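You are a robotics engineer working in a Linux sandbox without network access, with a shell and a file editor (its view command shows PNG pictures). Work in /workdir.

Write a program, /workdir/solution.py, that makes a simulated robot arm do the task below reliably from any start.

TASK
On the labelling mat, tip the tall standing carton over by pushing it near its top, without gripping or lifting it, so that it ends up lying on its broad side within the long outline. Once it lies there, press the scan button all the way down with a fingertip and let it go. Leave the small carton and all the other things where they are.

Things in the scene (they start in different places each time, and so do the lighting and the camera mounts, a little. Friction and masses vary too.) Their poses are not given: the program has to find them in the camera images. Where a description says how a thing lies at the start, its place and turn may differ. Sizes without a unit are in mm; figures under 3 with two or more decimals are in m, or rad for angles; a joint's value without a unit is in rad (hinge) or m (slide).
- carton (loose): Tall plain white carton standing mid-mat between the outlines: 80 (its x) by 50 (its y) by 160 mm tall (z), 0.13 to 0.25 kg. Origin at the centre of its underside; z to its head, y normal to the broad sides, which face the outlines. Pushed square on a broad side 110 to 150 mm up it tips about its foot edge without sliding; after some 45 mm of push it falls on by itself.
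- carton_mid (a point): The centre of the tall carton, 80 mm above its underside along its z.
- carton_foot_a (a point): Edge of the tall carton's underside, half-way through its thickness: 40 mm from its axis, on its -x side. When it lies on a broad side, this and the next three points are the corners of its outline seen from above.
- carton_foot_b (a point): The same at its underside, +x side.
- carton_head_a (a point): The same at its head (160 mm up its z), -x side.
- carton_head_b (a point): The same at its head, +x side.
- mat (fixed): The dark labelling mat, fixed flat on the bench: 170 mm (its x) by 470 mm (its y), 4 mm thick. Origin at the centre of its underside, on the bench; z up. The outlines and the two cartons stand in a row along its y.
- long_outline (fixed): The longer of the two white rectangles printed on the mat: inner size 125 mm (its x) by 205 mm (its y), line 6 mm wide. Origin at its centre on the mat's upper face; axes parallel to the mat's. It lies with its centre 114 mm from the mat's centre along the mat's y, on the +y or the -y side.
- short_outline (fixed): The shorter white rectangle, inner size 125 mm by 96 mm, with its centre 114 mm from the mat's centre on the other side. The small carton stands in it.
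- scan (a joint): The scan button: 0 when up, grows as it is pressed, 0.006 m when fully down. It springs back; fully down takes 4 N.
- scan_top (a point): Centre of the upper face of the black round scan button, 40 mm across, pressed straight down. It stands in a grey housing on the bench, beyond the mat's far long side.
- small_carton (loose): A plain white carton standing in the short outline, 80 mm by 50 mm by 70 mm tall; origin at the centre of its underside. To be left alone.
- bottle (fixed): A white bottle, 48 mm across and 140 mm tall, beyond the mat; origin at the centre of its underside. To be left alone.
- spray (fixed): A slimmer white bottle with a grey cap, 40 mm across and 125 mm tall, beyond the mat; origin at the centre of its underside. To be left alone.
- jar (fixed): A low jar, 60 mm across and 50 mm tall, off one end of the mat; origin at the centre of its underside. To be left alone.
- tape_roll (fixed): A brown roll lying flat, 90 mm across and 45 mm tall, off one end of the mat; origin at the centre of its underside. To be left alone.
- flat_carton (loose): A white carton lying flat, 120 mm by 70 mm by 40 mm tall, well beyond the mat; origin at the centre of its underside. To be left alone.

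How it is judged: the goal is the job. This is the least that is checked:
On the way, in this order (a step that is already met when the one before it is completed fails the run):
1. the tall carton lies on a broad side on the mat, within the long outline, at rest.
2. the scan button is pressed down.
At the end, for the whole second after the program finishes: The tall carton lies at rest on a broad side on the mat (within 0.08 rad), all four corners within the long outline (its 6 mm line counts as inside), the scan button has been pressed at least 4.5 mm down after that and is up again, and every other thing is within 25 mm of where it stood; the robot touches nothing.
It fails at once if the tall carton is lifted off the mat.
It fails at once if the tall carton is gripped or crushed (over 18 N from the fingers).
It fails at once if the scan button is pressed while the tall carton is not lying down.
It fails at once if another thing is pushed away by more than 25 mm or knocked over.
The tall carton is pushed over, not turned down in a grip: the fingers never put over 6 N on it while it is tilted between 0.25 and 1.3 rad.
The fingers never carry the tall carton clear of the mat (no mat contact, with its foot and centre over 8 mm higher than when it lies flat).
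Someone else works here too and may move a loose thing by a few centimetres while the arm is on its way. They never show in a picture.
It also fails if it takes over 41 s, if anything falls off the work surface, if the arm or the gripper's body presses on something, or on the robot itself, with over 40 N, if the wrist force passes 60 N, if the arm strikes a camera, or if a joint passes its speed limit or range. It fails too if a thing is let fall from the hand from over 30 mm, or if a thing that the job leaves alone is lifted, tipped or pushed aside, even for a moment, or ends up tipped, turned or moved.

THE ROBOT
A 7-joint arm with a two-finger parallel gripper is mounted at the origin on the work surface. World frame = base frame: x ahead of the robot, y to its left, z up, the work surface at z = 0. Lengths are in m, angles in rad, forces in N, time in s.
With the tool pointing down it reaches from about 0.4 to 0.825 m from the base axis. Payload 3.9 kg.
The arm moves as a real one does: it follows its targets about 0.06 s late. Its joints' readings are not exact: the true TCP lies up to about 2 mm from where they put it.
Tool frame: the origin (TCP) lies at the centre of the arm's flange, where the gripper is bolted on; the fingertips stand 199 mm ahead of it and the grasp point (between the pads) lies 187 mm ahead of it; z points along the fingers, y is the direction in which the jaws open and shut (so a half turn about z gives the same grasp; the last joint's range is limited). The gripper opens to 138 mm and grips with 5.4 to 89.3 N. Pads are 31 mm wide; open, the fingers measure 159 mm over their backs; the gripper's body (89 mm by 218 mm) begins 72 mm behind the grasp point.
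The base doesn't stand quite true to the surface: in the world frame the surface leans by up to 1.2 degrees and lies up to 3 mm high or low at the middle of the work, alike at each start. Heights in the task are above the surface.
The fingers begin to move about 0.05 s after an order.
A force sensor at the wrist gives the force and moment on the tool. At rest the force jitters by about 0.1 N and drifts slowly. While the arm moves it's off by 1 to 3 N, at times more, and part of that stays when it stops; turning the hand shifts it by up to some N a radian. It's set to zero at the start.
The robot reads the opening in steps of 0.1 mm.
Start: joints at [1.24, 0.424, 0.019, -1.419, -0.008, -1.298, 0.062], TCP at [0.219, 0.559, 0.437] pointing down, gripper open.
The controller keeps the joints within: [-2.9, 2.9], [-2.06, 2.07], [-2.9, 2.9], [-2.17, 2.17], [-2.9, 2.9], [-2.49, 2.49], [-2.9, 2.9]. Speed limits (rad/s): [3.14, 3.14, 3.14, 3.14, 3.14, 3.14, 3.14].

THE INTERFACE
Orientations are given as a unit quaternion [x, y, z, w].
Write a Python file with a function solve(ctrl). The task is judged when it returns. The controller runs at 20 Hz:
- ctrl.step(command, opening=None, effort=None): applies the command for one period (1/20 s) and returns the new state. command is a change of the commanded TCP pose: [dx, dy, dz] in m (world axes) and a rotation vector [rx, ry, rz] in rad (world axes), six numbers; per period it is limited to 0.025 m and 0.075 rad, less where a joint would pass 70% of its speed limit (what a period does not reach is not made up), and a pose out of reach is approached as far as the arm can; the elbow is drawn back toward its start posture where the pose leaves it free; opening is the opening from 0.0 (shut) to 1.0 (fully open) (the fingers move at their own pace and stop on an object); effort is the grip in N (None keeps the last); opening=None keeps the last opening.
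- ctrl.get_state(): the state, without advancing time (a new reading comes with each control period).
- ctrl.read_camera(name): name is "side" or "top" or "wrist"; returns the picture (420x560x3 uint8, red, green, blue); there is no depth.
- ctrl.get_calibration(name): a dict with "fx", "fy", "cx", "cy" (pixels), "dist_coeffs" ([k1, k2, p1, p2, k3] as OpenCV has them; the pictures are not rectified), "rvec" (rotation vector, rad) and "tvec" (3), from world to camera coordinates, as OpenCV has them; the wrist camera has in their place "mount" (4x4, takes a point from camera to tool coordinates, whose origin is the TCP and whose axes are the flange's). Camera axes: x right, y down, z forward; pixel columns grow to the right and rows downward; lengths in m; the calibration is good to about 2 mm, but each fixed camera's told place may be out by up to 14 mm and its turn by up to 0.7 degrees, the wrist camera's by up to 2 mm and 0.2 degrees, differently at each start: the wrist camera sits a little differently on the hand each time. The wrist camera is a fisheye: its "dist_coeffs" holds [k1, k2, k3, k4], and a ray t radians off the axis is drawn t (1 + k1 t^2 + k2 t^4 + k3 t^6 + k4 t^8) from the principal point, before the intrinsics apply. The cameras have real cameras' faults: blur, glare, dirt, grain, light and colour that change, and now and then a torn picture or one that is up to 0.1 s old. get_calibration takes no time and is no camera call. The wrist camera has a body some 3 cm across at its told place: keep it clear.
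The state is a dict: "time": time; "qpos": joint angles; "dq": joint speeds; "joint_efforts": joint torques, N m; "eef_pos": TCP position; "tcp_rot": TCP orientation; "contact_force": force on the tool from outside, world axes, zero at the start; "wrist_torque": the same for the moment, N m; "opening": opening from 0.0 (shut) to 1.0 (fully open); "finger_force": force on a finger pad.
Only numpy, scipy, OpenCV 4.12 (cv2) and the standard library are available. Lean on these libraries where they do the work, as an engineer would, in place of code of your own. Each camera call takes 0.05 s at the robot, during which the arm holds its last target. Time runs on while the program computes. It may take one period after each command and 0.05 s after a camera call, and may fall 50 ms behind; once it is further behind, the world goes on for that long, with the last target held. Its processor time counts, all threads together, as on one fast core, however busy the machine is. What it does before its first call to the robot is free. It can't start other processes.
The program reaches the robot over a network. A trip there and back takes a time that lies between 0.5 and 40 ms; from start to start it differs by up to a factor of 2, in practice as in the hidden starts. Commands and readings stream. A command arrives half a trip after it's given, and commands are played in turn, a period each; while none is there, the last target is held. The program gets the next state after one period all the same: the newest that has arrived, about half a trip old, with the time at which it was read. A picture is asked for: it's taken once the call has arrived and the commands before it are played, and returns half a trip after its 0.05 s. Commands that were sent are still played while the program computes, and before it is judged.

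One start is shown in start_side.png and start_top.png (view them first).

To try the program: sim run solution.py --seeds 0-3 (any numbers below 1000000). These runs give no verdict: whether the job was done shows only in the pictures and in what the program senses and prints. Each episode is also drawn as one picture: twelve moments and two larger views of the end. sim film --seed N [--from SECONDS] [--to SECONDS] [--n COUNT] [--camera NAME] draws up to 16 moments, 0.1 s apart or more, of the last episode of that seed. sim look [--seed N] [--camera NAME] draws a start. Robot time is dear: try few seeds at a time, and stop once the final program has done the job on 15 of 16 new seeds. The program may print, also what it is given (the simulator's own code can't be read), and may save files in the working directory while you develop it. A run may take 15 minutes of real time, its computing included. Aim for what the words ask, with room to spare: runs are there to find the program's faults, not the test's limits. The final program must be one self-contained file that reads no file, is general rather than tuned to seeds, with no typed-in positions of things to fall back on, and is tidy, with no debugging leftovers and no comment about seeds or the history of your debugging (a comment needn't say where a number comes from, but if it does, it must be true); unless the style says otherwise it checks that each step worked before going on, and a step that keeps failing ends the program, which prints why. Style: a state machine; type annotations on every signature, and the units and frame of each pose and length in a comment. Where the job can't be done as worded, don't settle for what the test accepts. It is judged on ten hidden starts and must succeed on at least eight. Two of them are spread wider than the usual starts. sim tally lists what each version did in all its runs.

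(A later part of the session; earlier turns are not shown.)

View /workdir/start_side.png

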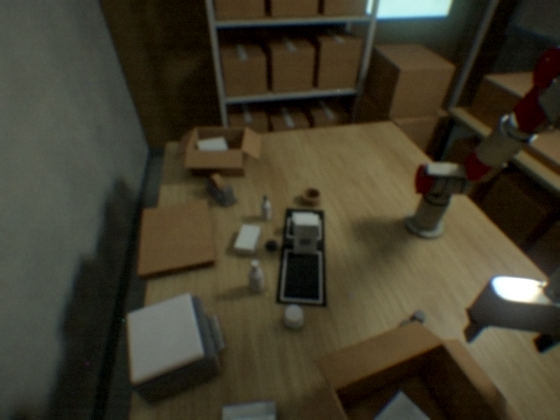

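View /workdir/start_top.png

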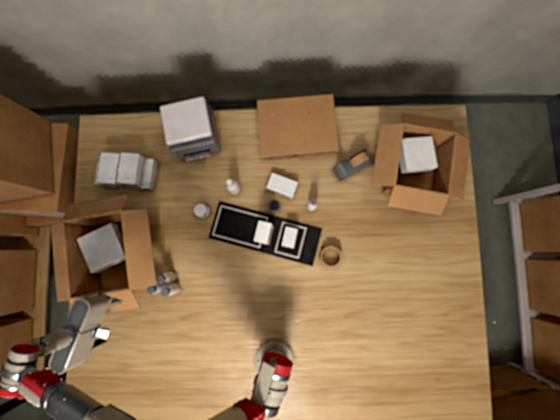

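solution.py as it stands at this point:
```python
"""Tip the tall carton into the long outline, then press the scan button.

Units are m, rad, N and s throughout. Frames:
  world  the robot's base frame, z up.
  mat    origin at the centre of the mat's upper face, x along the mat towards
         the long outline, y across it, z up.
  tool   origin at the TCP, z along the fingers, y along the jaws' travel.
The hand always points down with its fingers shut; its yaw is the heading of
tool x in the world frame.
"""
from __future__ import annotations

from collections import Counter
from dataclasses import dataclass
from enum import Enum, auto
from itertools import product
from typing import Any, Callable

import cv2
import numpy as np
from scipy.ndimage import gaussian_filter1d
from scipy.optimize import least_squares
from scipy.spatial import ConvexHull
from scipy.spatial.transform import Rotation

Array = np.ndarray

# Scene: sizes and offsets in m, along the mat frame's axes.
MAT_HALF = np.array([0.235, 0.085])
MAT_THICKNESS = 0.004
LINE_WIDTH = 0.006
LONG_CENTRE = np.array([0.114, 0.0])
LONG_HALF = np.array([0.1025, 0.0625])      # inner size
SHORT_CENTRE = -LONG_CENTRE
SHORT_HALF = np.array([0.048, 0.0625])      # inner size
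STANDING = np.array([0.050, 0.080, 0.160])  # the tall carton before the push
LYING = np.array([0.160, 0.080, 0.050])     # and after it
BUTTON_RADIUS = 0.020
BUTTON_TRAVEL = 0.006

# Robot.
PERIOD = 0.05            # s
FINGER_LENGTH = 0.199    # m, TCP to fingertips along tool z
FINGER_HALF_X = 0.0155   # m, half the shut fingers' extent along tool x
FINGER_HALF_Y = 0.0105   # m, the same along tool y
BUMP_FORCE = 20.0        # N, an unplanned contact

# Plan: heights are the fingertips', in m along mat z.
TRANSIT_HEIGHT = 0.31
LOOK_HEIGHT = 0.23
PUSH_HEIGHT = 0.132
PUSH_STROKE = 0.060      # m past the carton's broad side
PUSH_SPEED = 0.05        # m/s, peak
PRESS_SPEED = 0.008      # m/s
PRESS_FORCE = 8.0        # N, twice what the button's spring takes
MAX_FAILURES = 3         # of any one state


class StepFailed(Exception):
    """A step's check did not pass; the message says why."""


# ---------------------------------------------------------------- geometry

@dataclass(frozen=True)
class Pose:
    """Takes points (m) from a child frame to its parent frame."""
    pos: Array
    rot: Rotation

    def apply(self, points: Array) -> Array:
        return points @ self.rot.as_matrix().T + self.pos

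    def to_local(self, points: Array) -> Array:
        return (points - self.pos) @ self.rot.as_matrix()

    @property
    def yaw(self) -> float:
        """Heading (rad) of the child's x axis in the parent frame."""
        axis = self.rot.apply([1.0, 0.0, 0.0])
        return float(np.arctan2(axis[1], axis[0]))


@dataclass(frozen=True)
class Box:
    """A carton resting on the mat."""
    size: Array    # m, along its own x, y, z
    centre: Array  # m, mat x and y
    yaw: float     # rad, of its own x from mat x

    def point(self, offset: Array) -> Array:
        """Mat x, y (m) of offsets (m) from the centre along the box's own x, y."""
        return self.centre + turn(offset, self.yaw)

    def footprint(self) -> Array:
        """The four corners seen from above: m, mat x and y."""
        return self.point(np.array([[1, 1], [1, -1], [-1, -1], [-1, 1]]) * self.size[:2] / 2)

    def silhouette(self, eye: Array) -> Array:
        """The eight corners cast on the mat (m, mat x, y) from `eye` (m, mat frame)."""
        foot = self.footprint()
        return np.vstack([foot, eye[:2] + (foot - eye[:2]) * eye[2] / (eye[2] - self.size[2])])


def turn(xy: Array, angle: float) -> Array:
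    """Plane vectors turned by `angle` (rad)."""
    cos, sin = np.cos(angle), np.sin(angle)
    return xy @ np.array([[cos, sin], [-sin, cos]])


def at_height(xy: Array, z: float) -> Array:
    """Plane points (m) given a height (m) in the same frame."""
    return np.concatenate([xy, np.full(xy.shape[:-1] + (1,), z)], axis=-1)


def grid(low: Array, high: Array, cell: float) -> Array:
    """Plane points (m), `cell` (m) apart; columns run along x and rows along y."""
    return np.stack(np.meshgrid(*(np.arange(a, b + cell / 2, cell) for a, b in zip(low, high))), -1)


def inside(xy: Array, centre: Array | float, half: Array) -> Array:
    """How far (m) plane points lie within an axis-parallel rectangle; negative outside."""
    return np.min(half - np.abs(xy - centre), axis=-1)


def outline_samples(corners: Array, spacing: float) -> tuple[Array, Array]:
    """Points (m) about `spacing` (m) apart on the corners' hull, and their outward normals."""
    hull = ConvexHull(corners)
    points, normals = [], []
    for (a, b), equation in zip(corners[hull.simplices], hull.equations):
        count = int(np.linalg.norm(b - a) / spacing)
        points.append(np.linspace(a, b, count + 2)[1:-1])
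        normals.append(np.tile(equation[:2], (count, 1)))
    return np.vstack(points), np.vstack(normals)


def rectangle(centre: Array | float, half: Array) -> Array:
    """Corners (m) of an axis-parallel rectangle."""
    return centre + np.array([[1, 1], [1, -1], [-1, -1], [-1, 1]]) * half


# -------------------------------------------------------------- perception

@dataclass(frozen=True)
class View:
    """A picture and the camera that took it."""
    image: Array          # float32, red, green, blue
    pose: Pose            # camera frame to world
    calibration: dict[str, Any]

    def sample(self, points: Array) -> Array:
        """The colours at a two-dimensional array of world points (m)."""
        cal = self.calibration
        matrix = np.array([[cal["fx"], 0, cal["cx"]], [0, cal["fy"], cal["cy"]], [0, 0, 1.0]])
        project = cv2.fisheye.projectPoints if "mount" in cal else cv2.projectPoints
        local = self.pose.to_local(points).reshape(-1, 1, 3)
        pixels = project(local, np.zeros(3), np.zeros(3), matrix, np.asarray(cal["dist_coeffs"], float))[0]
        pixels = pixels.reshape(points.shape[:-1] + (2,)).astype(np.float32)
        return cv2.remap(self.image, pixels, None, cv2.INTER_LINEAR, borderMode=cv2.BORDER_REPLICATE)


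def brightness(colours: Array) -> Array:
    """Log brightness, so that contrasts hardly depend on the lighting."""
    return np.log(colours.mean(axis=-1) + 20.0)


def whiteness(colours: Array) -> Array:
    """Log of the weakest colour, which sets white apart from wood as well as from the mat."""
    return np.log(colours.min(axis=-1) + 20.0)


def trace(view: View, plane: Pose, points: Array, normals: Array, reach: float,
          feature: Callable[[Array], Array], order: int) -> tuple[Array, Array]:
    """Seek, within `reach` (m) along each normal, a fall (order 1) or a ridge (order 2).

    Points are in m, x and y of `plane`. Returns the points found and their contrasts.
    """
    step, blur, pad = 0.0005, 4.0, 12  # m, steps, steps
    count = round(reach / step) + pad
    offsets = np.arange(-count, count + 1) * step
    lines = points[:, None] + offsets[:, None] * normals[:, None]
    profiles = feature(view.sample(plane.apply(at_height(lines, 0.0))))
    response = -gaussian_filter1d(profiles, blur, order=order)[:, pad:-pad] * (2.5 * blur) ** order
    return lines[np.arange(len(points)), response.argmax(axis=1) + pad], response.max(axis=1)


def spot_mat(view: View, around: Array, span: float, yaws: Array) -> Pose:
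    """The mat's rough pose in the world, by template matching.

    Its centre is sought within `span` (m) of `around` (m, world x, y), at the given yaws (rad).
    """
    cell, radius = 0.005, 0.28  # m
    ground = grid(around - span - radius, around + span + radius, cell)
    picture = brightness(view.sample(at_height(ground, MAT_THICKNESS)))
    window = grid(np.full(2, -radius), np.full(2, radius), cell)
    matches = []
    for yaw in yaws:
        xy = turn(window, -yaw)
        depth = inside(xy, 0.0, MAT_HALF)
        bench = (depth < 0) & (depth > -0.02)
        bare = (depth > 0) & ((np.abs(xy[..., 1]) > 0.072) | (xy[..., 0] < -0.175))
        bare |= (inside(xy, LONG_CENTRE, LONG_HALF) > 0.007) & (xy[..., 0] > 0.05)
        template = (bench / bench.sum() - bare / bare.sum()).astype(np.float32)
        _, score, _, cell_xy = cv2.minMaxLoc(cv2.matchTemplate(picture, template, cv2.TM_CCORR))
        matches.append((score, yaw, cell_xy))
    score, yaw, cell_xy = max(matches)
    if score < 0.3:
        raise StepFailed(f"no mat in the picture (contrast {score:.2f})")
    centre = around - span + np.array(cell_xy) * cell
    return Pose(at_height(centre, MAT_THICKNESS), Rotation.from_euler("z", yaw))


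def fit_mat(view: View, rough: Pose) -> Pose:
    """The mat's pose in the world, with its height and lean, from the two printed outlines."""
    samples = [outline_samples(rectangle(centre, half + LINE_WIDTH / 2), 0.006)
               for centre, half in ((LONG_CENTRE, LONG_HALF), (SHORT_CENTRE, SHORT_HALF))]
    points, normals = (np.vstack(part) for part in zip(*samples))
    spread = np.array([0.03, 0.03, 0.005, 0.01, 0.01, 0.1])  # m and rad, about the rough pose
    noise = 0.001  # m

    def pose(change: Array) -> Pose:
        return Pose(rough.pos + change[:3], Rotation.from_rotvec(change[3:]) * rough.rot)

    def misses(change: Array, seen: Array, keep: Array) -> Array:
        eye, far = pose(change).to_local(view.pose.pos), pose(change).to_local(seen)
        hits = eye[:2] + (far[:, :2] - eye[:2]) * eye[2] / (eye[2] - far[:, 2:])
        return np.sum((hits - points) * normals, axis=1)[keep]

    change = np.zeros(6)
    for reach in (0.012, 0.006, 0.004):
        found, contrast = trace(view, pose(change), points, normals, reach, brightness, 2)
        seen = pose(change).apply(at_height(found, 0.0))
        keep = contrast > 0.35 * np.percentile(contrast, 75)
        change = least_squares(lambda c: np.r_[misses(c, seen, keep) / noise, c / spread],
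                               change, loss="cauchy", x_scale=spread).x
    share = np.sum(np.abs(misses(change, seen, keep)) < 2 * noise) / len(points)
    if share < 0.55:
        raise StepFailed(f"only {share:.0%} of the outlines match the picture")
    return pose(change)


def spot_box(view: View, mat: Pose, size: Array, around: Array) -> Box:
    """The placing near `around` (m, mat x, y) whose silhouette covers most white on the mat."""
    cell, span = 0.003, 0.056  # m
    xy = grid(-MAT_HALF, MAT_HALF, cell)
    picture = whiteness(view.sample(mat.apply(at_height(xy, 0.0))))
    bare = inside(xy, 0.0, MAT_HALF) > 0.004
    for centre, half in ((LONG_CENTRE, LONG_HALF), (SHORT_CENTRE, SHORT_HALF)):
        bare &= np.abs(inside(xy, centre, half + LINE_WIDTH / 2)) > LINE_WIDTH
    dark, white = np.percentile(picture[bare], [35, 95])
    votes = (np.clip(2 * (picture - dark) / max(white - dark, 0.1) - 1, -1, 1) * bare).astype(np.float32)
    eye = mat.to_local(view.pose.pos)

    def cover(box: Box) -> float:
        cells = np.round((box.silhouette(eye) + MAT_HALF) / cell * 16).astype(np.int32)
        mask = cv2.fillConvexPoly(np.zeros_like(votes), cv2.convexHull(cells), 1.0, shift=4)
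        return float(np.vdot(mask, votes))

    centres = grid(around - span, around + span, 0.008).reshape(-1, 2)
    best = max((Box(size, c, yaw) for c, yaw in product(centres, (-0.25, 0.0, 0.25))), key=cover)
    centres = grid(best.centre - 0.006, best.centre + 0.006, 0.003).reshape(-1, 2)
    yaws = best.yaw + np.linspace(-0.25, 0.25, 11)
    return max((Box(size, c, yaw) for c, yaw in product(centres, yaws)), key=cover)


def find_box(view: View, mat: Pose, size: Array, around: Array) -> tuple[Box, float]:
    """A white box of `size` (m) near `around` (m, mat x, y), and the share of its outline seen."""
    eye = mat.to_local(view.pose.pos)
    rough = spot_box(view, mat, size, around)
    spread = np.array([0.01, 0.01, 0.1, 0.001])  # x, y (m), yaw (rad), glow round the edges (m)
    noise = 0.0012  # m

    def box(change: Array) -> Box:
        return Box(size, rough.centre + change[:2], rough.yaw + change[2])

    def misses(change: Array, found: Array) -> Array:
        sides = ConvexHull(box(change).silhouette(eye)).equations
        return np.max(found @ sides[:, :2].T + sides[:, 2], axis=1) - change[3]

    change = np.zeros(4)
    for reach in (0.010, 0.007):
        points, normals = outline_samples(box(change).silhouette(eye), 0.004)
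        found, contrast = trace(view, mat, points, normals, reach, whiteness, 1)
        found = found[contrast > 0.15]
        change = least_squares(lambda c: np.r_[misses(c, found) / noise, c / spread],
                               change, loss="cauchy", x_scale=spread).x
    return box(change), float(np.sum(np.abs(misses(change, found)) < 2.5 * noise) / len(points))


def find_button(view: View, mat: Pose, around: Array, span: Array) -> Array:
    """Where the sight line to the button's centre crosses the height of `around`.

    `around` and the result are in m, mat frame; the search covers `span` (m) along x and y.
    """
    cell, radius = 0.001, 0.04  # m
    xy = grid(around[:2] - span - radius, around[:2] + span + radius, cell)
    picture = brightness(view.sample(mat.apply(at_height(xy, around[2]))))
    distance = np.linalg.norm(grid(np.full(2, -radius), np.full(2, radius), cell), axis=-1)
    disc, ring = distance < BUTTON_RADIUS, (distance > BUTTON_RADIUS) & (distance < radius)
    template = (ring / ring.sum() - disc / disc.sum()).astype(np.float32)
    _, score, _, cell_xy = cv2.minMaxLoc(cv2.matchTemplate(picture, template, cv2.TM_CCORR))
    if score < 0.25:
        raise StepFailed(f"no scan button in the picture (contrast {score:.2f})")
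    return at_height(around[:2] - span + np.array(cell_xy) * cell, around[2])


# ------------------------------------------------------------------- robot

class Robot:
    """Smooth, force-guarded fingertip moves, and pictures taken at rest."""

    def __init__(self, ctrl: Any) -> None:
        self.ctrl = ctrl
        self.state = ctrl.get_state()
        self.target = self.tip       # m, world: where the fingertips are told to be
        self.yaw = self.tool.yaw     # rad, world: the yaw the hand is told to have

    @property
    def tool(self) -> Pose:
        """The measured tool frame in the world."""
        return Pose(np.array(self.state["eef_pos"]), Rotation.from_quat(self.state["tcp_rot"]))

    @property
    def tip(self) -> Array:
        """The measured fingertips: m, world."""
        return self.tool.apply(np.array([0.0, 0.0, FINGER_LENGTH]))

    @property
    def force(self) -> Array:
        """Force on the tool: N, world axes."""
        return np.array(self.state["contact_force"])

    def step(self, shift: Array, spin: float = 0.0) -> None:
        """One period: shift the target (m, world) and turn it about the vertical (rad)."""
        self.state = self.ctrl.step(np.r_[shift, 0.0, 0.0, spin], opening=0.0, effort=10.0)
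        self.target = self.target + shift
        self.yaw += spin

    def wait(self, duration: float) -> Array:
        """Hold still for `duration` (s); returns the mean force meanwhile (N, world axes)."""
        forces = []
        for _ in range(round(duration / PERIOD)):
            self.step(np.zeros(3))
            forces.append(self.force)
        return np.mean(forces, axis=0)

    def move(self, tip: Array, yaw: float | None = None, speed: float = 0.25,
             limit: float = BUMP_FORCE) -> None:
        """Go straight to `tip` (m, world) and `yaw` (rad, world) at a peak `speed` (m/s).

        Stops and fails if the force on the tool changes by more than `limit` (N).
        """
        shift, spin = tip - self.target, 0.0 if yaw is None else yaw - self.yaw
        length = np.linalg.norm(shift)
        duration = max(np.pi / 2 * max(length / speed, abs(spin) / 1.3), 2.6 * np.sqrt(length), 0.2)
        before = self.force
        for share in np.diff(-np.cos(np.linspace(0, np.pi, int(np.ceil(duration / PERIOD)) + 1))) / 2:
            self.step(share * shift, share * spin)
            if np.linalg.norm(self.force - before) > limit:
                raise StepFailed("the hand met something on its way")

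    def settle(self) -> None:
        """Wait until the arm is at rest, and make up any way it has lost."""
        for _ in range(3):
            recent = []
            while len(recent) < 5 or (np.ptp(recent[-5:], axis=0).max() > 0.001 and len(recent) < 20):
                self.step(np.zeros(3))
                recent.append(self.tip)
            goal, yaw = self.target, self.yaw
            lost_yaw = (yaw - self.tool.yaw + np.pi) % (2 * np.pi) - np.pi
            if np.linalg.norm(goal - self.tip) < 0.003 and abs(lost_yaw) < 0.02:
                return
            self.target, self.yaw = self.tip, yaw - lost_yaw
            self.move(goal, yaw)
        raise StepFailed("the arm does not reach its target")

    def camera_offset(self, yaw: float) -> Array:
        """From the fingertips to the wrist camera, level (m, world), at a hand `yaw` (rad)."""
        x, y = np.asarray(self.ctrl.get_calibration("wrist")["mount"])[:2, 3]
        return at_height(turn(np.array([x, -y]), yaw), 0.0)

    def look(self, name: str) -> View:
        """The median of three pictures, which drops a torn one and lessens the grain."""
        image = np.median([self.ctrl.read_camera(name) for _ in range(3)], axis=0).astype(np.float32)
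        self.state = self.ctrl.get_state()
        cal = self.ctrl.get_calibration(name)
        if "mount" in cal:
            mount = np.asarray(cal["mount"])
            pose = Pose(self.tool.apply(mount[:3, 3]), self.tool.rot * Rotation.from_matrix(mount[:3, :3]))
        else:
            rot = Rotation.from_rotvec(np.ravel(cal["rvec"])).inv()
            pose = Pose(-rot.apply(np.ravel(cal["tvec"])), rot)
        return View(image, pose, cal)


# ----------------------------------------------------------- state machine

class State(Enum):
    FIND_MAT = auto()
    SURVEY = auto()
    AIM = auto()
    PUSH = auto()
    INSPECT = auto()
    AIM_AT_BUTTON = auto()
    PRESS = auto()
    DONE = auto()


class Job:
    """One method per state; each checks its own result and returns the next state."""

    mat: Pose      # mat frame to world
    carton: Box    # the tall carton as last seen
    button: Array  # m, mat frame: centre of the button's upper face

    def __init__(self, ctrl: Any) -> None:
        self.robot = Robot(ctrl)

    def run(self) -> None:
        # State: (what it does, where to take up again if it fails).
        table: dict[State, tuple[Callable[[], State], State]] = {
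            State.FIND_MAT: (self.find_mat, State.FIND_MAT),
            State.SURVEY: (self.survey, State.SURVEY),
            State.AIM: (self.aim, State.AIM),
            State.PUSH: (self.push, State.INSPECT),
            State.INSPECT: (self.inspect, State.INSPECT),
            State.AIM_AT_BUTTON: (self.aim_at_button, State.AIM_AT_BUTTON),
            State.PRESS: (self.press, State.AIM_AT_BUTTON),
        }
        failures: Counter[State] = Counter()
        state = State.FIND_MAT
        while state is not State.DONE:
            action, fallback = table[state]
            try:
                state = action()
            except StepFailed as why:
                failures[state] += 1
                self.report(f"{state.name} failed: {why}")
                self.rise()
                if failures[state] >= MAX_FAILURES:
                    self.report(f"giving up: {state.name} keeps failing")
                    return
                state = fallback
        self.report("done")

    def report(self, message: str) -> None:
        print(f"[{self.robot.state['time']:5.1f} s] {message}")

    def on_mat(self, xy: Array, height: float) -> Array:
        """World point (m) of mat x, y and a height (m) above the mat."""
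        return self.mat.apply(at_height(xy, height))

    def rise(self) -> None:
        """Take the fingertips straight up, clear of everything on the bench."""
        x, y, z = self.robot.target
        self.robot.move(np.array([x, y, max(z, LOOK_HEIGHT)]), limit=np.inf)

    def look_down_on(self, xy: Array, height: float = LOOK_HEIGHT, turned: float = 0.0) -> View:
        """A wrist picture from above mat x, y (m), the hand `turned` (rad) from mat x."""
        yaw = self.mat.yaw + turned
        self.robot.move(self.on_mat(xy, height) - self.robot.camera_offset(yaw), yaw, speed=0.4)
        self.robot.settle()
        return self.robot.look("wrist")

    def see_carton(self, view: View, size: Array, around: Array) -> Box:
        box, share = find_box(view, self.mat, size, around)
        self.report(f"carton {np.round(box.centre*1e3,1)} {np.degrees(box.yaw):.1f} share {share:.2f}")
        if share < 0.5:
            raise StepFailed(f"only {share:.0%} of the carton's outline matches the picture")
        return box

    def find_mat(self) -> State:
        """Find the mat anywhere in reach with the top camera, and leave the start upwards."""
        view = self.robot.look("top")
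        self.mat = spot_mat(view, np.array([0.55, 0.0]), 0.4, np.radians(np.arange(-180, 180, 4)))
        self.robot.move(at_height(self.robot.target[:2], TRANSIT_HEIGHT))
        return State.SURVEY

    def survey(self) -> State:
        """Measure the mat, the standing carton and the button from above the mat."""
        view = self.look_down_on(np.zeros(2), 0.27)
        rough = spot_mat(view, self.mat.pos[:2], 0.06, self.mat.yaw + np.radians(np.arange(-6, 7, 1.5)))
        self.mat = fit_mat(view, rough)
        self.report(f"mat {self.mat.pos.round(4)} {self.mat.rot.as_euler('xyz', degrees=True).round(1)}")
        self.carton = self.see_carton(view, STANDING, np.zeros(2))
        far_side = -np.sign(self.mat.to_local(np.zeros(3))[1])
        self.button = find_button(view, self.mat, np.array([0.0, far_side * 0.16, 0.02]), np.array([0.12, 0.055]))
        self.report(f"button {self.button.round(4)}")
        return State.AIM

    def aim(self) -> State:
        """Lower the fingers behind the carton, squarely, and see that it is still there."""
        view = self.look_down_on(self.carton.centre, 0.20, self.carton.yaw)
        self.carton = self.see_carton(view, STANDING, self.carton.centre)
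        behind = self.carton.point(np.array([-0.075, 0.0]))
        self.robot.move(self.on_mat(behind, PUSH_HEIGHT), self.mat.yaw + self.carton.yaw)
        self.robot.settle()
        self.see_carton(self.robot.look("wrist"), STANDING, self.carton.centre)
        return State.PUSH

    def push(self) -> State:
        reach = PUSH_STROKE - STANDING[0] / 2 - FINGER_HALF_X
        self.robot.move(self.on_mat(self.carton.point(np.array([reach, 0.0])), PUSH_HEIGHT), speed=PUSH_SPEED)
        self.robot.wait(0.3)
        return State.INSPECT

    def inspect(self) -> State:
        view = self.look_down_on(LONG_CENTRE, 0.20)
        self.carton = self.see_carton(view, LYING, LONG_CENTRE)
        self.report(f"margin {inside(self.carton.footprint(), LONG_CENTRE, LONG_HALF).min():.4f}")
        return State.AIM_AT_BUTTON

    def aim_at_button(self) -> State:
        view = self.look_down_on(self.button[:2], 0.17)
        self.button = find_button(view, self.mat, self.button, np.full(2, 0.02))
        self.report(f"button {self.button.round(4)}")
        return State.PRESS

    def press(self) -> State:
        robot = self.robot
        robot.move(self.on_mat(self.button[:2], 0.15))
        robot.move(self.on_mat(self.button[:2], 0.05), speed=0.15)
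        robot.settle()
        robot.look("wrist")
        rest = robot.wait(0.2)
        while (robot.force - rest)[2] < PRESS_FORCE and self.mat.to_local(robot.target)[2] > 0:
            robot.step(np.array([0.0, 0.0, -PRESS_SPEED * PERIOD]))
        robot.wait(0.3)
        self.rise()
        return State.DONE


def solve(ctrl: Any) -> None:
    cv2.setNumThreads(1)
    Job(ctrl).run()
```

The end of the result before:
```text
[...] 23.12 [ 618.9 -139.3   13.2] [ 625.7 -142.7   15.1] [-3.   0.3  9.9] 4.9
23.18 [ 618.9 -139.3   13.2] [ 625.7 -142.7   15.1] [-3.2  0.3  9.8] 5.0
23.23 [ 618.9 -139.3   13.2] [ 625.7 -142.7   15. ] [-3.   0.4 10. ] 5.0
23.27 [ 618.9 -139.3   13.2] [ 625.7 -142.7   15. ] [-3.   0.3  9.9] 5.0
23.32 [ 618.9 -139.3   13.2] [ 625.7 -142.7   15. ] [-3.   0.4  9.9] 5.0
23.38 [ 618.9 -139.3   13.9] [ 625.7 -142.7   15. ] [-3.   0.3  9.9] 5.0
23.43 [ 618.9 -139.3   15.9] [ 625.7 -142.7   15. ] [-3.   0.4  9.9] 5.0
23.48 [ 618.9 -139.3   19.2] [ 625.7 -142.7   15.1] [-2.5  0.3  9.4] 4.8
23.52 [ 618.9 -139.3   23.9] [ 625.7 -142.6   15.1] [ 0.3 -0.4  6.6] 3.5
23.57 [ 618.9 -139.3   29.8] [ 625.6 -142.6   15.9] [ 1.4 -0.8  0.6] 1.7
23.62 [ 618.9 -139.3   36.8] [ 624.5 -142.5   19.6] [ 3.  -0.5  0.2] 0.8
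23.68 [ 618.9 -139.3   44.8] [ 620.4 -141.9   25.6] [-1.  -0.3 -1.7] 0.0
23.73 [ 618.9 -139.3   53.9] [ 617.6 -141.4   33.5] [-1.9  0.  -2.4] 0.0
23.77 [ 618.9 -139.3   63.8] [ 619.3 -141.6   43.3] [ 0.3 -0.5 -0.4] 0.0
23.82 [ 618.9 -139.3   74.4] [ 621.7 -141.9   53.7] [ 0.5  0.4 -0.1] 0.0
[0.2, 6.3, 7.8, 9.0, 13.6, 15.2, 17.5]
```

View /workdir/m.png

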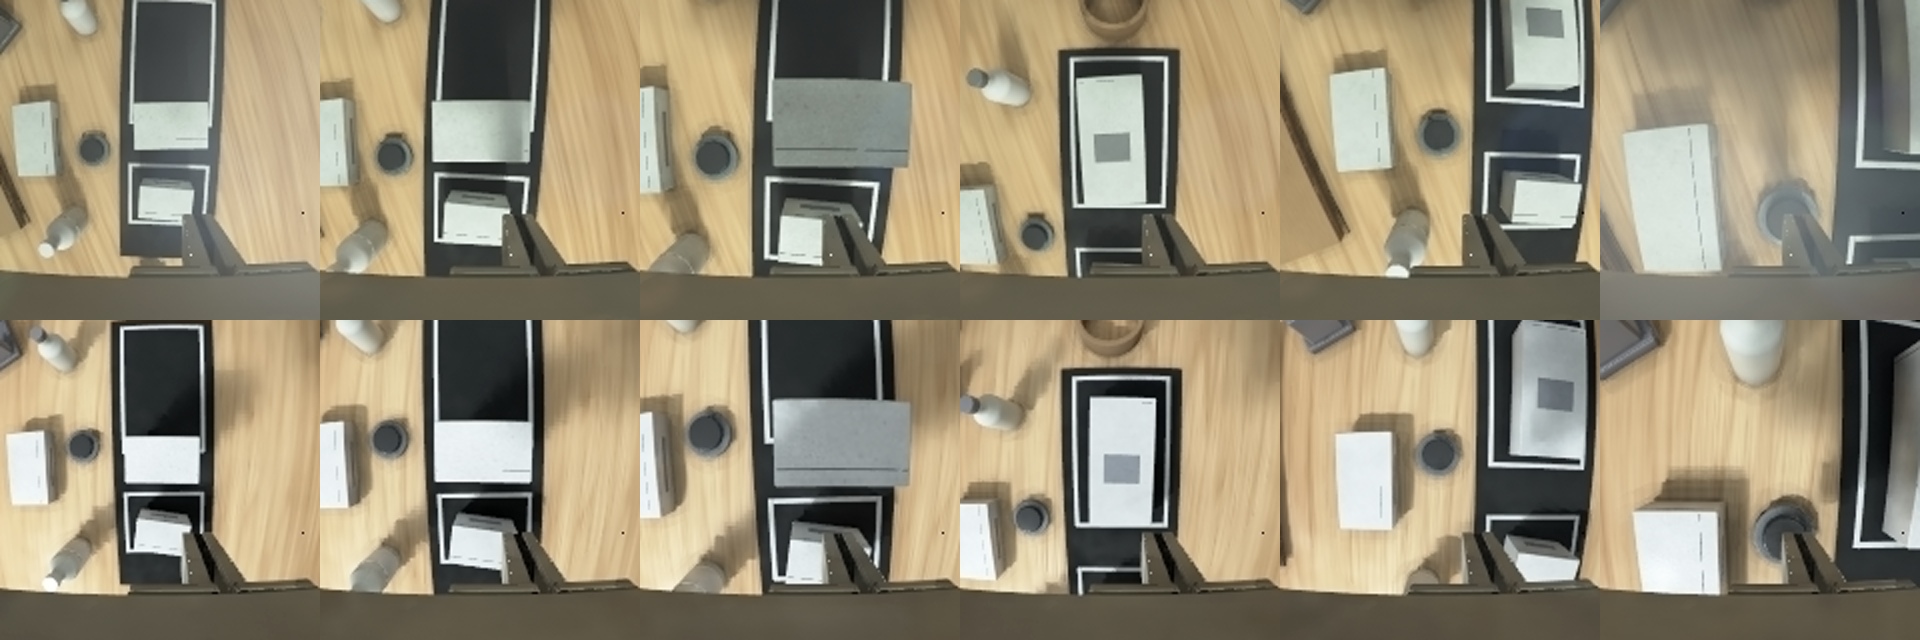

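```bash
cd /workdir; cat > ed.py <<'E'
s=open('solution.py').read()
s=s.replace('''    """Log of the weakest colour, which sets white apart from wood as well as from the mat."""
    return np.log(colours.min(axis=-1) + 20.0)
''','''    """High for white even in shadow, low for the dark mat and for the reddish bench."""
    return 2 * np.log(colours[..., 2] + 20.0) - np.log(colours[..., 0] + 20.0)
''')
a=s.index('def find_button'); b=s.index('# ------------------------------------------------------------------- robot')
s=s[:a]+'''def sight_button(view: View, mat: Pose, around: Array, span: Array) -> Array:
    """A point (m, mat frame) on the sight line to the button's centre.

    The search covers `span` (m) along mat x and y about `around` (m, mat frame), at its height.
    """
    cell, radius = 0.001, 0.04  # m
    xy = grid(around[:2] - span - radius, around[:2] + span + radius, cell)
    picture = brightness(view.sample(mat.apply(at_height(xy, around[2]))))
    distance = np.linalg.norm(grid(np.full(2, -radius), np.full(2, radius), cell), axis=-1)
    disc, ring = distance < BUTTON_RADIUS, (distance > BUTTON_RADIUS) & (distance < radius)
    template = (ring / ring.sum() - disc / disc.sum()).astype(np.float32)
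    _, score, _, cell_xy = cv2.minMaxLoc(cv2.matchTemplate(picture, template, cv2.TM_CCORR))
    print("   button score", round(score, 2))
    if score < 0.15:
        raise StepFailed(f"no scan button in the picture (contrast {score:.2f})")
    return at_height(around[:2] - span + np.array(cell_xy) * cell, around[2])


def triangulate(eyes: Array, points: Array) -> tuple[Array, float]:
    """Where sight lines from `eyes` through `points` (m) meet, and by how much (m) they miss it."""
    rays = (points - eyes) / np.linalg.norm(points - eyes, axis=1, keepdims=True)
    fit = least_squares(lambda point: np.cross(rays, point - eyes).ravel(), points[0])
    return fit.x, float(np.linalg.norm(fit.fun))


'''+s[b:]
s=s.replace('''        far_side = -np.sign(self.mat.to_local(np.zeros(3))[1])
        self.button = find_button(view, self.mat, np.array([0.0, far_side * 0.16, 0.02]), np.array([0.12, 0.055]))
        self.report(f"button {self.button.round(4)}")
''','')
a=s.index('    def aim_at_button'); b=s.index('def solve')
s=s[:a]+'''    def aim_at_button(self) -> State:
        """Triangulate the button from above the mat's middle and from straight above it."""
        far_side = -np.sign(self.mat.to_local(np.zeros(3))[1])
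        first = self.look_down_on(np.zeros(2), 0.18)
        rough = sight_button(first, self.mat, np.array([0.0, far_side * 0.16, 0.02]), np.array([0.12, 0.05]))
        second = self.look_down_on(rough[:2], 0.18)
        fine = sight_button(second, self.mat, rough, np.full(2, 0.02))
        eyes = self.mat.to_local(np.array([first.pose.pos, second.pose.pos]))
        self.button, miss = triangulate(eyes, np.array([rough, fine]))
        self.report(f"button {self.button.round(4)} miss {miss:.4f}")
        return State.PRESS

    def press(self) -> State:
        robot = self.robot
        robot.move(self.on_mat(self.button[:2], 0.16))
        robot.move(self.on_mat(self.button[:2], max(self.button[2], 0.01) + 0.022), speed=0.2)
        robot.settle()
        rest = robot.wait(0.2)
        heights, loads = [], []
        while not loads or (loads[-1] < PRESS_FORCE and self.mat.to_local(robot.target)[2] > -0.005):
            robot.step(np.array([0.0, 0.0, -PRESS_SPEED * PERIOD]))
            heights.append(robot.tip[2])
            loads.append((robot.force - rest)[2])
        robot.wait(0.2)
        loads = np.array(loads)
        free = np.flatnonzero(loads < 0.9)[-1]
        self.report(f"travel {heights[free] - robot.tip[2]:.4f} top {self.mat.to_local(robot.tip)[2]+0.006:.4f} load {(robot.force-rest)[2]:.1f} free {loads[:free].max():.1f}")
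        robot.move(robot.target + [0, 0, 0.015], speed=0.03)
        self.rise()
        return State.DONE


'''+s[b:]
s=s.replace('PRESS_SPEED = 0.008','PRESS_SPEED = 0.012')
open('solution.py','w').write(s)
E
python3 ed.py; cat solution.py rec.py > dev.py; sim run dev.py --seeds 10-15
```

```text
seed 10: ran (24.94 s, 0.31 s of it while the program computed)
  peaks (forces smoothed over 0.04 s; joint_speed as a share of its limit): {'wrist_N': 12.54, 'joint_speed': 0.24}
  printed:
    [  6.6 s] mat [ 0.5164 -0.0141  0.0055] [-5.00e-01  1.00e-01 -1.07e+02]
    [  6.6 s] carton [-2.5  4.3] -2.4 share 0.99
    [  8.3 s] carton [-2.8  4.3] -2.0 share 0.95
    [  9.5 s] carton [-2.9  4.5] -2.0 share 0.89
    [ 14.0 s] carton [100.6   2.4] -1.9 share 0.99
    [ 14.0 s] margin 0.0078
       button score 0.67
       button score 0.54
    [ 17.2 s] button [0.0186 0.1364 0.001 ] miss 0.0007
    [ 21.5 s] travel 0.0066 top 0.0169 load 12.0 free 0.4
    [ 23.6 s] done
    d/r_08277_438.pkl
seed 11: ran (24.17 s, 0.32 s of it while the program computed)
  peaks (forces smoothed over 0.04 s; joint_speed as a share of its limit): {'wrist_N': 14.13, 'joint_speed': 0.3}
  printed:
    [  5.5 s] mat [0.4942 0.042  0.0071] [ 1.   0.3 67.5]
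    [  5.5 s] carton [-3.6  5. ] 0.7 share 0.99
    [  6.7 s] carton [-3.3  4.9] 1.1 share 0.95
    [  7.9 s] carton [-3.5  5. ] 0.9 share 0.76
    [ 12.5 s] carton [101.8   6.5] 1.0 share 0.99
    [ 12.5 s] margin 0.0096
       button score 0.36
       button score 0.51
    [ 16.4 s] button [ 0.0077 -0.1274  0.0055] miss 0.0021
    [ 20.8 s] travel 0.0065 top 0.0169 load 13.7 free 0.8
    [ 22.9 s] done
    d/r_04277_423.pkl
seed 12: ran (26.37 s, 0.31 s of it while the program computed)
  peaks (forces smoothed over 0.04 s; joint_speed as a share of its limit): {'wrist_N': 12.62, 'joint_speed': 0.26}
  printed:
    [  6.5 s] mat [0.5577 0.078  0.0086] [  -0.     0.4 -105.8]
    [  6.5 s] carton [-1.  -3.9] -0.6 share 0.98
    [  8.3 s] carton [-1. -3.] -0.2 share 0.99
    [  9.5 s] carton [-1. -3.] -0.1 share 0.98
    [ 14.0 s] carton [102.4  -2.1] -0.1 share 0.86
    [ 14.0 s] margin 0.0109
       button score 0.54
       button score 0.48
    [ 17.7 s] button [-0.0474  0.1327  0.0062] miss 0.0025
    [ 23.0 s] travel 0.0063 top 0.0125 load 11.9 free 0.4
    [ 25.1 s] done
    d/r_06081_467.pkl
seed 13: ran (25.62 s, 0.3 s of it while the program computed)
  peaks (forces smoothed over 0.04 s; joint_speed as a share of its limit): {'wrist_N': 13.46, 'joint_speed': 0.26}
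  printed:
    [  6.4 s] mat [0.4824 0.0638 0.0083] [   0.     0.3 -101.8]
    [  6.4 s] carton [-2.9  0.7] -0.1 share 0.98
    [  8.0 s] carton [-2.9  0.9] -0.2 share 0.97
    [  9.2 s] carton [-3.3  4.4] 0.0 share 0.74
    [ 13.9 s] carton [99.7  1.8] -0.0 share 0.99
    [ 13.9 s] margin 0.0082
       button score 0.64
       button score 0.56
    [ 17.2 s] button [-0.0469  0.1336  0.0071] miss 0.0018
    [ 22.2 s] travel 0.0064 top 0.0134 load 13.1 free 0.4
    [ 24.3 s] done
    d/r_04164_454.pkl
seed 14: ran (23.54 s, 0.27 s of it while the program computed)
  peaks (forces smoothed over 0.04 s; joint_speed as a share of its limit): {'wrist_N': 11.62, 'joint_speed': 0.43}
  printed:
    [  6.0 s] mat [ 0.4774 -0.1249  0.0068] [ 1.000e-01 -2.000e-01  1.056e+02]
    [  6.0 s] carton [-1.2 -5.1] -1.7 share 0.99
    [  7.4 s] carton [-1.8 -5.2] -1.5 share 0.90
    [  8.6 s] carton [-1.2 -5.2] -1.6 share 0.91
    [ 13.1 s] carton [101.3  -5.4] -1.4 share 0.99
    [ 13.1 s] margin 0.0088
       button score 0.45
       button score 0.27
    [ 16.7 s] button [-0.0469 -0.1734  0.0222] miss 0.0027
    [ 20.3 s] travel 0.0013 top 0.0374 load 11.1 free 0.2
    [ 22.2 s] done
    d/r_07377_412.pkl
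seed 15: ran (23.8 s, 0.28 s of it while the program computed)
  peaks (forces smoothed over 0.04 s; joint_speed as a share of its limit): {'wrist_N': 12.27, 'joint_speed': 0.27}
  printed:
    [  5.1 s] mat [0.4938 0.1339 0.0092] [ 1.6  0.6 68.4]
    [  5.1 s] carton [-4.8 -4.3] -0.6 share 0.98
    [  6.6 s] carton [-4.7 -5.4] -0.9 share 0.94
    [  8.0 s] carton [-5.2 -4.8] -0.8 share 0.94
    [ 12.7 s] carton [100.6  -6.4] -0.7 share 0.99
    [ 12.7 s] margin 0.0086
       button score 0.4
       button score 0.43
    [ 16.1 s] button [ 0.0022 -0.1319 -0.017 ] miss 0.0034
    [ 20.4 s] travel 0.0062 top 0.0165 load 11.6 free 0.2
    [ 22.5 s] done
    d/r_04930_418.pkl
seed 10 drawn, picture: /workdir/pics/film_10_10.png
seed 11 drawn, picture: /workdir/pics/film_10_11.png
seed 12 drawn, picture: /workdir/pics/film_10_12.png
seed 13 drawn, picture: /workdir/pics/film_10_13.png
seed 14 drawn, picture: /workdir/pics/film_10_14.png
seed 15 drawn, picture: /workdir/pics/film_10_15.png
6 run
```

```bash
cd /workdir; cat > ld.py <<'E'
from solution import *
import pickle,glob,os,time
def load(f):
    S,P=pickle.load(open(f,'rb'))
    V=[View(p[2].astype(np.float32),Pose(p[3],Rotation.from_quat(p[4])),p[5]) for p in P]
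    m=spot_mat(V[0],np.array([0.55,0]),0.4,np.radians(np.arange(-180,180,4)))
    r=spot_mat(V[1],m.pos[:2],0.06,m.yaw+np.radians(np.arange(-6,7,1.5)))
    return S,V,fit_mat(V[1],r)
files=sorted(glob.glob('d/r_*'),key=os.path.getmtime)
E
cat > t3.py <<'E'
from ld import *
rows=[]
for f in files[2:]:
    S,V,m=load(f); far=-np.sign(m.to_local(np.zeros(3))[1])
    xy=grid(np.array([-.14,.07]),np.array([.14,.24]),0.0006)*[1,far]
    rows.append(np.hstack([v.sample(m.apply(at_height(xy,0.016)))[::-1,:,::-1] for v in (V[1],V[-2],V[-1])]))
cv2.imwrite('m.png',np.vstack(rows))
E
python3 t3.py
```

View /workdir/m.png

```text
[ WARN:0@1.930] global loadsave.cpp:1063 imwrite_ Unsupported depth image for selected encoder is fallbacked to CV_8U.
```

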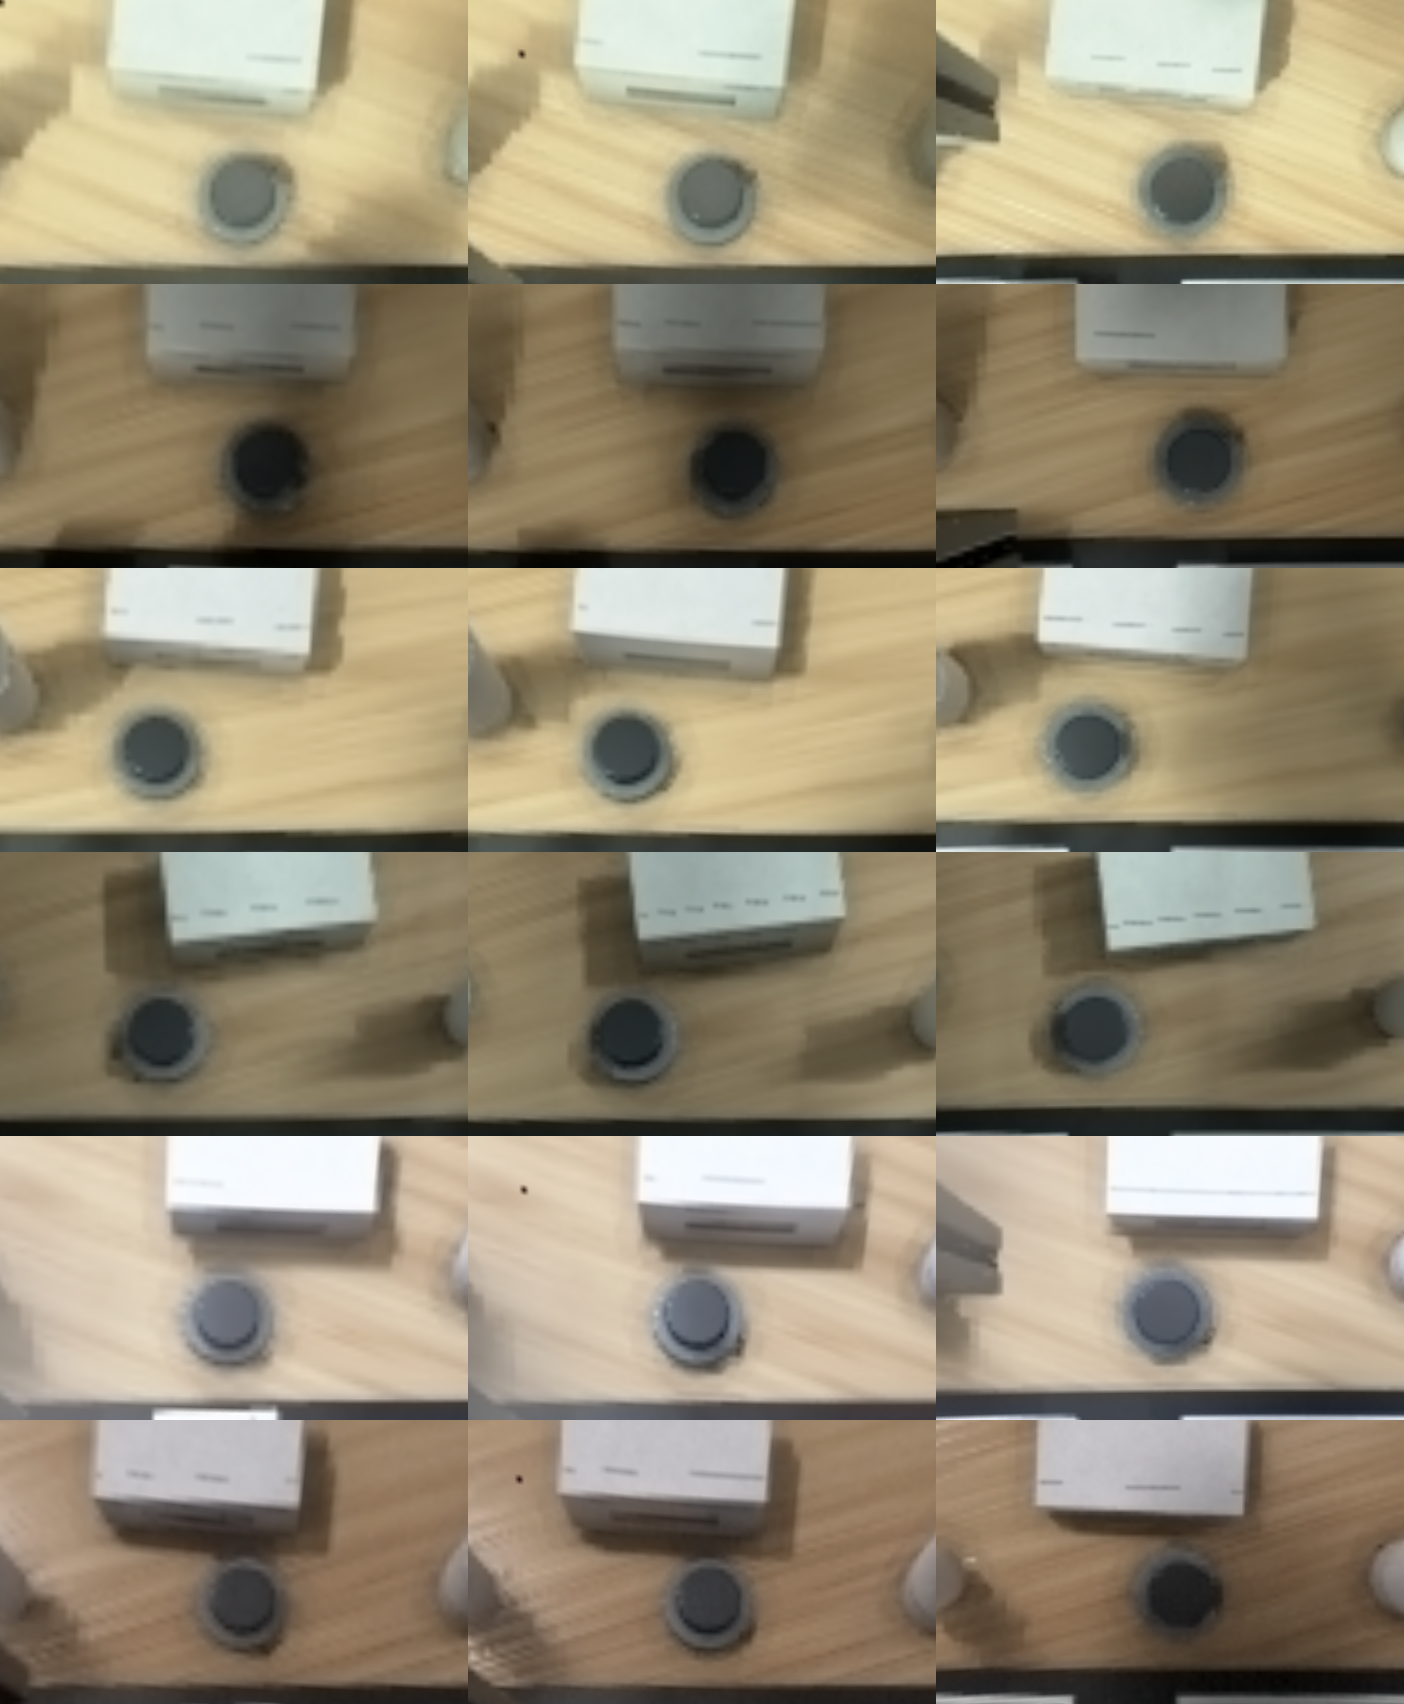

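```bash
cd /workdir; cat > ed.py <<'E'
s=open('solution.py').read()
a=s.index('def sight_button'); b=s.index('# ------------------------------------------------------------------- robot')
s=s[:a]+'''def spot_button(view: View, mat: Pose, around: Array, span: Array) -> Array:
    """The button's rough centre: the disc that is darker than the bench on every side.

    It is sought within `span` (m, along mat x and y) of `around`; both places are in m, mat x, y.
    """
    cell, ring = 0.002, 0.036  # m; the ring runs just outside the housing
    xy = grid(around - span - ring, around + span + ring, cell)
    red = np.log(view.sample(mat.apply(at_height(xy, BUTTON_HEIGHT)))[..., 0] + 20.0)
    picture = cv2.GaussianBlur(red, None, 1.0)
    pad = round(ring / cell)

    def on_circle(radius: float) -> Array:
        shifts = np.round(spokes(16) * radius / cell).astype(int)
        return np.array([np.roll(picture, -shift, axis=(1, 0))[pad:-pad, pad:-pad] for shift in shifts])

    contrast = np.percentile(on_circle(ring) - on_circle(0.7 * BUTTON_RADIUS), 15, axis=0)
    print("   spot", round(contrast.max(), 2))
    if contrast.max() < 0.1:
        raise StepFailed(f"no scan button in the picture (contrast {contrast.max():.2f})")
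    return xy[pad:-pad, pad:-pad].reshape(-1, 2)[contrast.argmax()]


def fit_button(view: View, mat: Pose, rough: Array) -> Array:
    """The button's centre (m, mat x, y) from its rim, in a picture from straight above."""
    plane = Pose(mat.apply(np.array([0.0, 0.0, BUTTON_HEIGHT])), mat.rot)
    outward = spokes(48)
    noise = 0.001  # m

    def misses(centre: Array, found: Array) -> Array:
        return np.linalg.norm(found - centre, axis=1) - BUTTON_RADIUS

    centre = rough
    for reach in (0.007, 0.004):
        found, contrast = trace(view, plane, centre + BUTTON_RADIUS * outward, -outward, reach, brightness, 1)
        found = found[contrast > 0.03]
        if len(found) < len(outward) / 2:
            raise StepFailed("the button's rim does not show")
        centre = least_squares(misses, centre, loss="cauchy", f_scale=noise, args=(found,)).x
    share = np.sum(np.abs(misses(centre, found)) < 2.5 * noise) / len(outward)
    print("   rim", round(share, 2))
    if share < 0.5:
        raise StepFailed(f"only {share:.0%} of the button's rim matches the picture")
    return centre


'''+s[b:]
s=s.replace('''def rectangle(''','''def spokes(count: int) -> Array:
    """Unit plane vectors, evenly spread round the circle."""
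    angles = np.linspace(0, 2 * np.pi, count, endpoint=False)
    return np.column_stack([np.cos(angles), np.sin(angles)])


def rectangle(''')
s=s.replace('BUTTON_TRAVEL','BUTTON_HEIGHT = 0.016                       # its face above the mat\'s, roughly\nBUTTON_TRAVEL',1)
open('solution.py','w').write(s)
E
python3 ed.py; cat > t3.py <<'E'
from ld import *
rows=[]
for f in files:
    S,V,m=load(f); far=-np.sign(m.to_local(np.zeros(3))[1]); print(f)
    for v in V[1:3]+V[5:7]:
        try:
            r=spot_button(v,m,np.array([0,far*.16]),np.array([.12,.05])); print(r.round(4),fit_button(v,m,r).round(4))
        except StepFailed as e: print(e)
    m0=spot_mat(V[0],np.array([0.55,0]),0.4,np.radians(np.arange(-180,180,4)))
    xy=grid(np.array([-.25,-.1]),np.array([.25,.29]),0.002)*[1,far]
    rows.append(np.hstack([v.sample(mm.apply(at_height(xy,0.04)))[::-1,:,::-1] for v,mm in ((V[0],m0),(V[1],m),(V[2],m),(V[3],m),(V[5],m))]))
cv2.imwrite('m.png',np.vstack(rows).astype(np.uint8))
E
python3 t3.py | paste -sd' ' | sed 's/d\/r_/\n/g'
```

View /workdir/m.png

```text

06122_459.pkl    spot 0.77    rim 0.88 [0.026 0.124] [0.0217 0.1316]    spot 0.83    rim 0.9 [0.024 0.124] [0.0216 0.1315]    spot 0.78    rim 0.96 [0.024 0.128] [0.0207 0.1333]    spot 0.59    rim 0.58 [0.03  0.132] [0.0373 0.1295] 
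07606_490.pkl    spot 0.71    rim 0.81 [-0.036  0.126] [-0.0377  0.1277]    spot 0.83    rim 0.9 [-0.036  0.126] [-0.0374  0.1279]    spot 0.85    rim 0.96 [-0.04  0.13] [-0.0392  0.13  ]    spot 0.2    rim 0.75 [-0.032  0.136] [-0.0374  0.1308] 
04277_423.pkl    spot 0.52    rim 0.73 [ 0.006 -0.122] [ 0.0051 -0.1228]    spot 0.53    rim 0.77 [ 0.01 -0.12] [ 0.0054 -0.1225]    spot 0.54    rim 0.75 [ 0.01  -0.122] [ 0.0056 -0.1229]    spot 0.72    rim 0.94 [ 0.008 -0.126] [ 0.0081 -0.1259] 
08277_438.pkl    spot 0.81    rim 0.67 [0.02  0.132] [0.0204 0.1346]    spot 0.89    rim 0.77 [0.018 0.132] [0.0185 0.1348]    spot 0.97    rim 0.79 [0.018 0.126] [0.019  0.1318]    spot 0.84    rim 0.94 [0.018 0.136] [0.0175 0.1342] 
04164_454.pkl    spot 0.88    rim 0.94 [-0.044  0.13 ] [-0.0467  0.1308]    spot 0.89    rim 0.92 [-0.044  0.128] [-0.0466  0.1302]    spot 0.9    rim 0.98 [-0.044  0.128] [-0.0452  0.1309]    spot 0.84    rim 0.9 [-0.048  0.134] [-0.049   0.1326] 
06081_467.pkl    spot 0.74    rim 0.98 [-0.048  0.128] [-0.0435  0.1315]    spot 0.69    rim 0.85 [-0.046  0.126] [-0.0436  0.1317]    spot 0.72    rim 0.88 [-0.048  0.126] [-0.043   0.1305]    spot 0.68    rim 0.83 [-0.048  0.13 ] [-0.0454  0.1333] 
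04930_418.pkl    spot 0.46    rim 0.9 [ 0.002 -0.124] [-0.0036 -0.1314]    spot 0.53    rim 0.79 [ 0.    -0.124] [-0.0032 -0.132 ]    spot 0.53    rim 0.94 [ 0.002 -0.124] [-0.0026 -0.1319]    spot 0.61    rim 0.92 [ 0.004 -0.13 ] [-0.0015 -0.1339] 
07377_412.pkl    spot 0.44    rim 1.0 [ 0.014 -0.124] [ 0.0058 -0.131 ]    spot 0.47    rim 0.96 [ 0.004 -0.122] [ 0.0053 -0.1306]    spot 0.43    rim 0.98 [ 0.008 -0.122] [ 0.0044 -0.131 ]    spot 0.71    rim 0.85 [ 0.008 -0.134] [ 0.007 -0.135]
```

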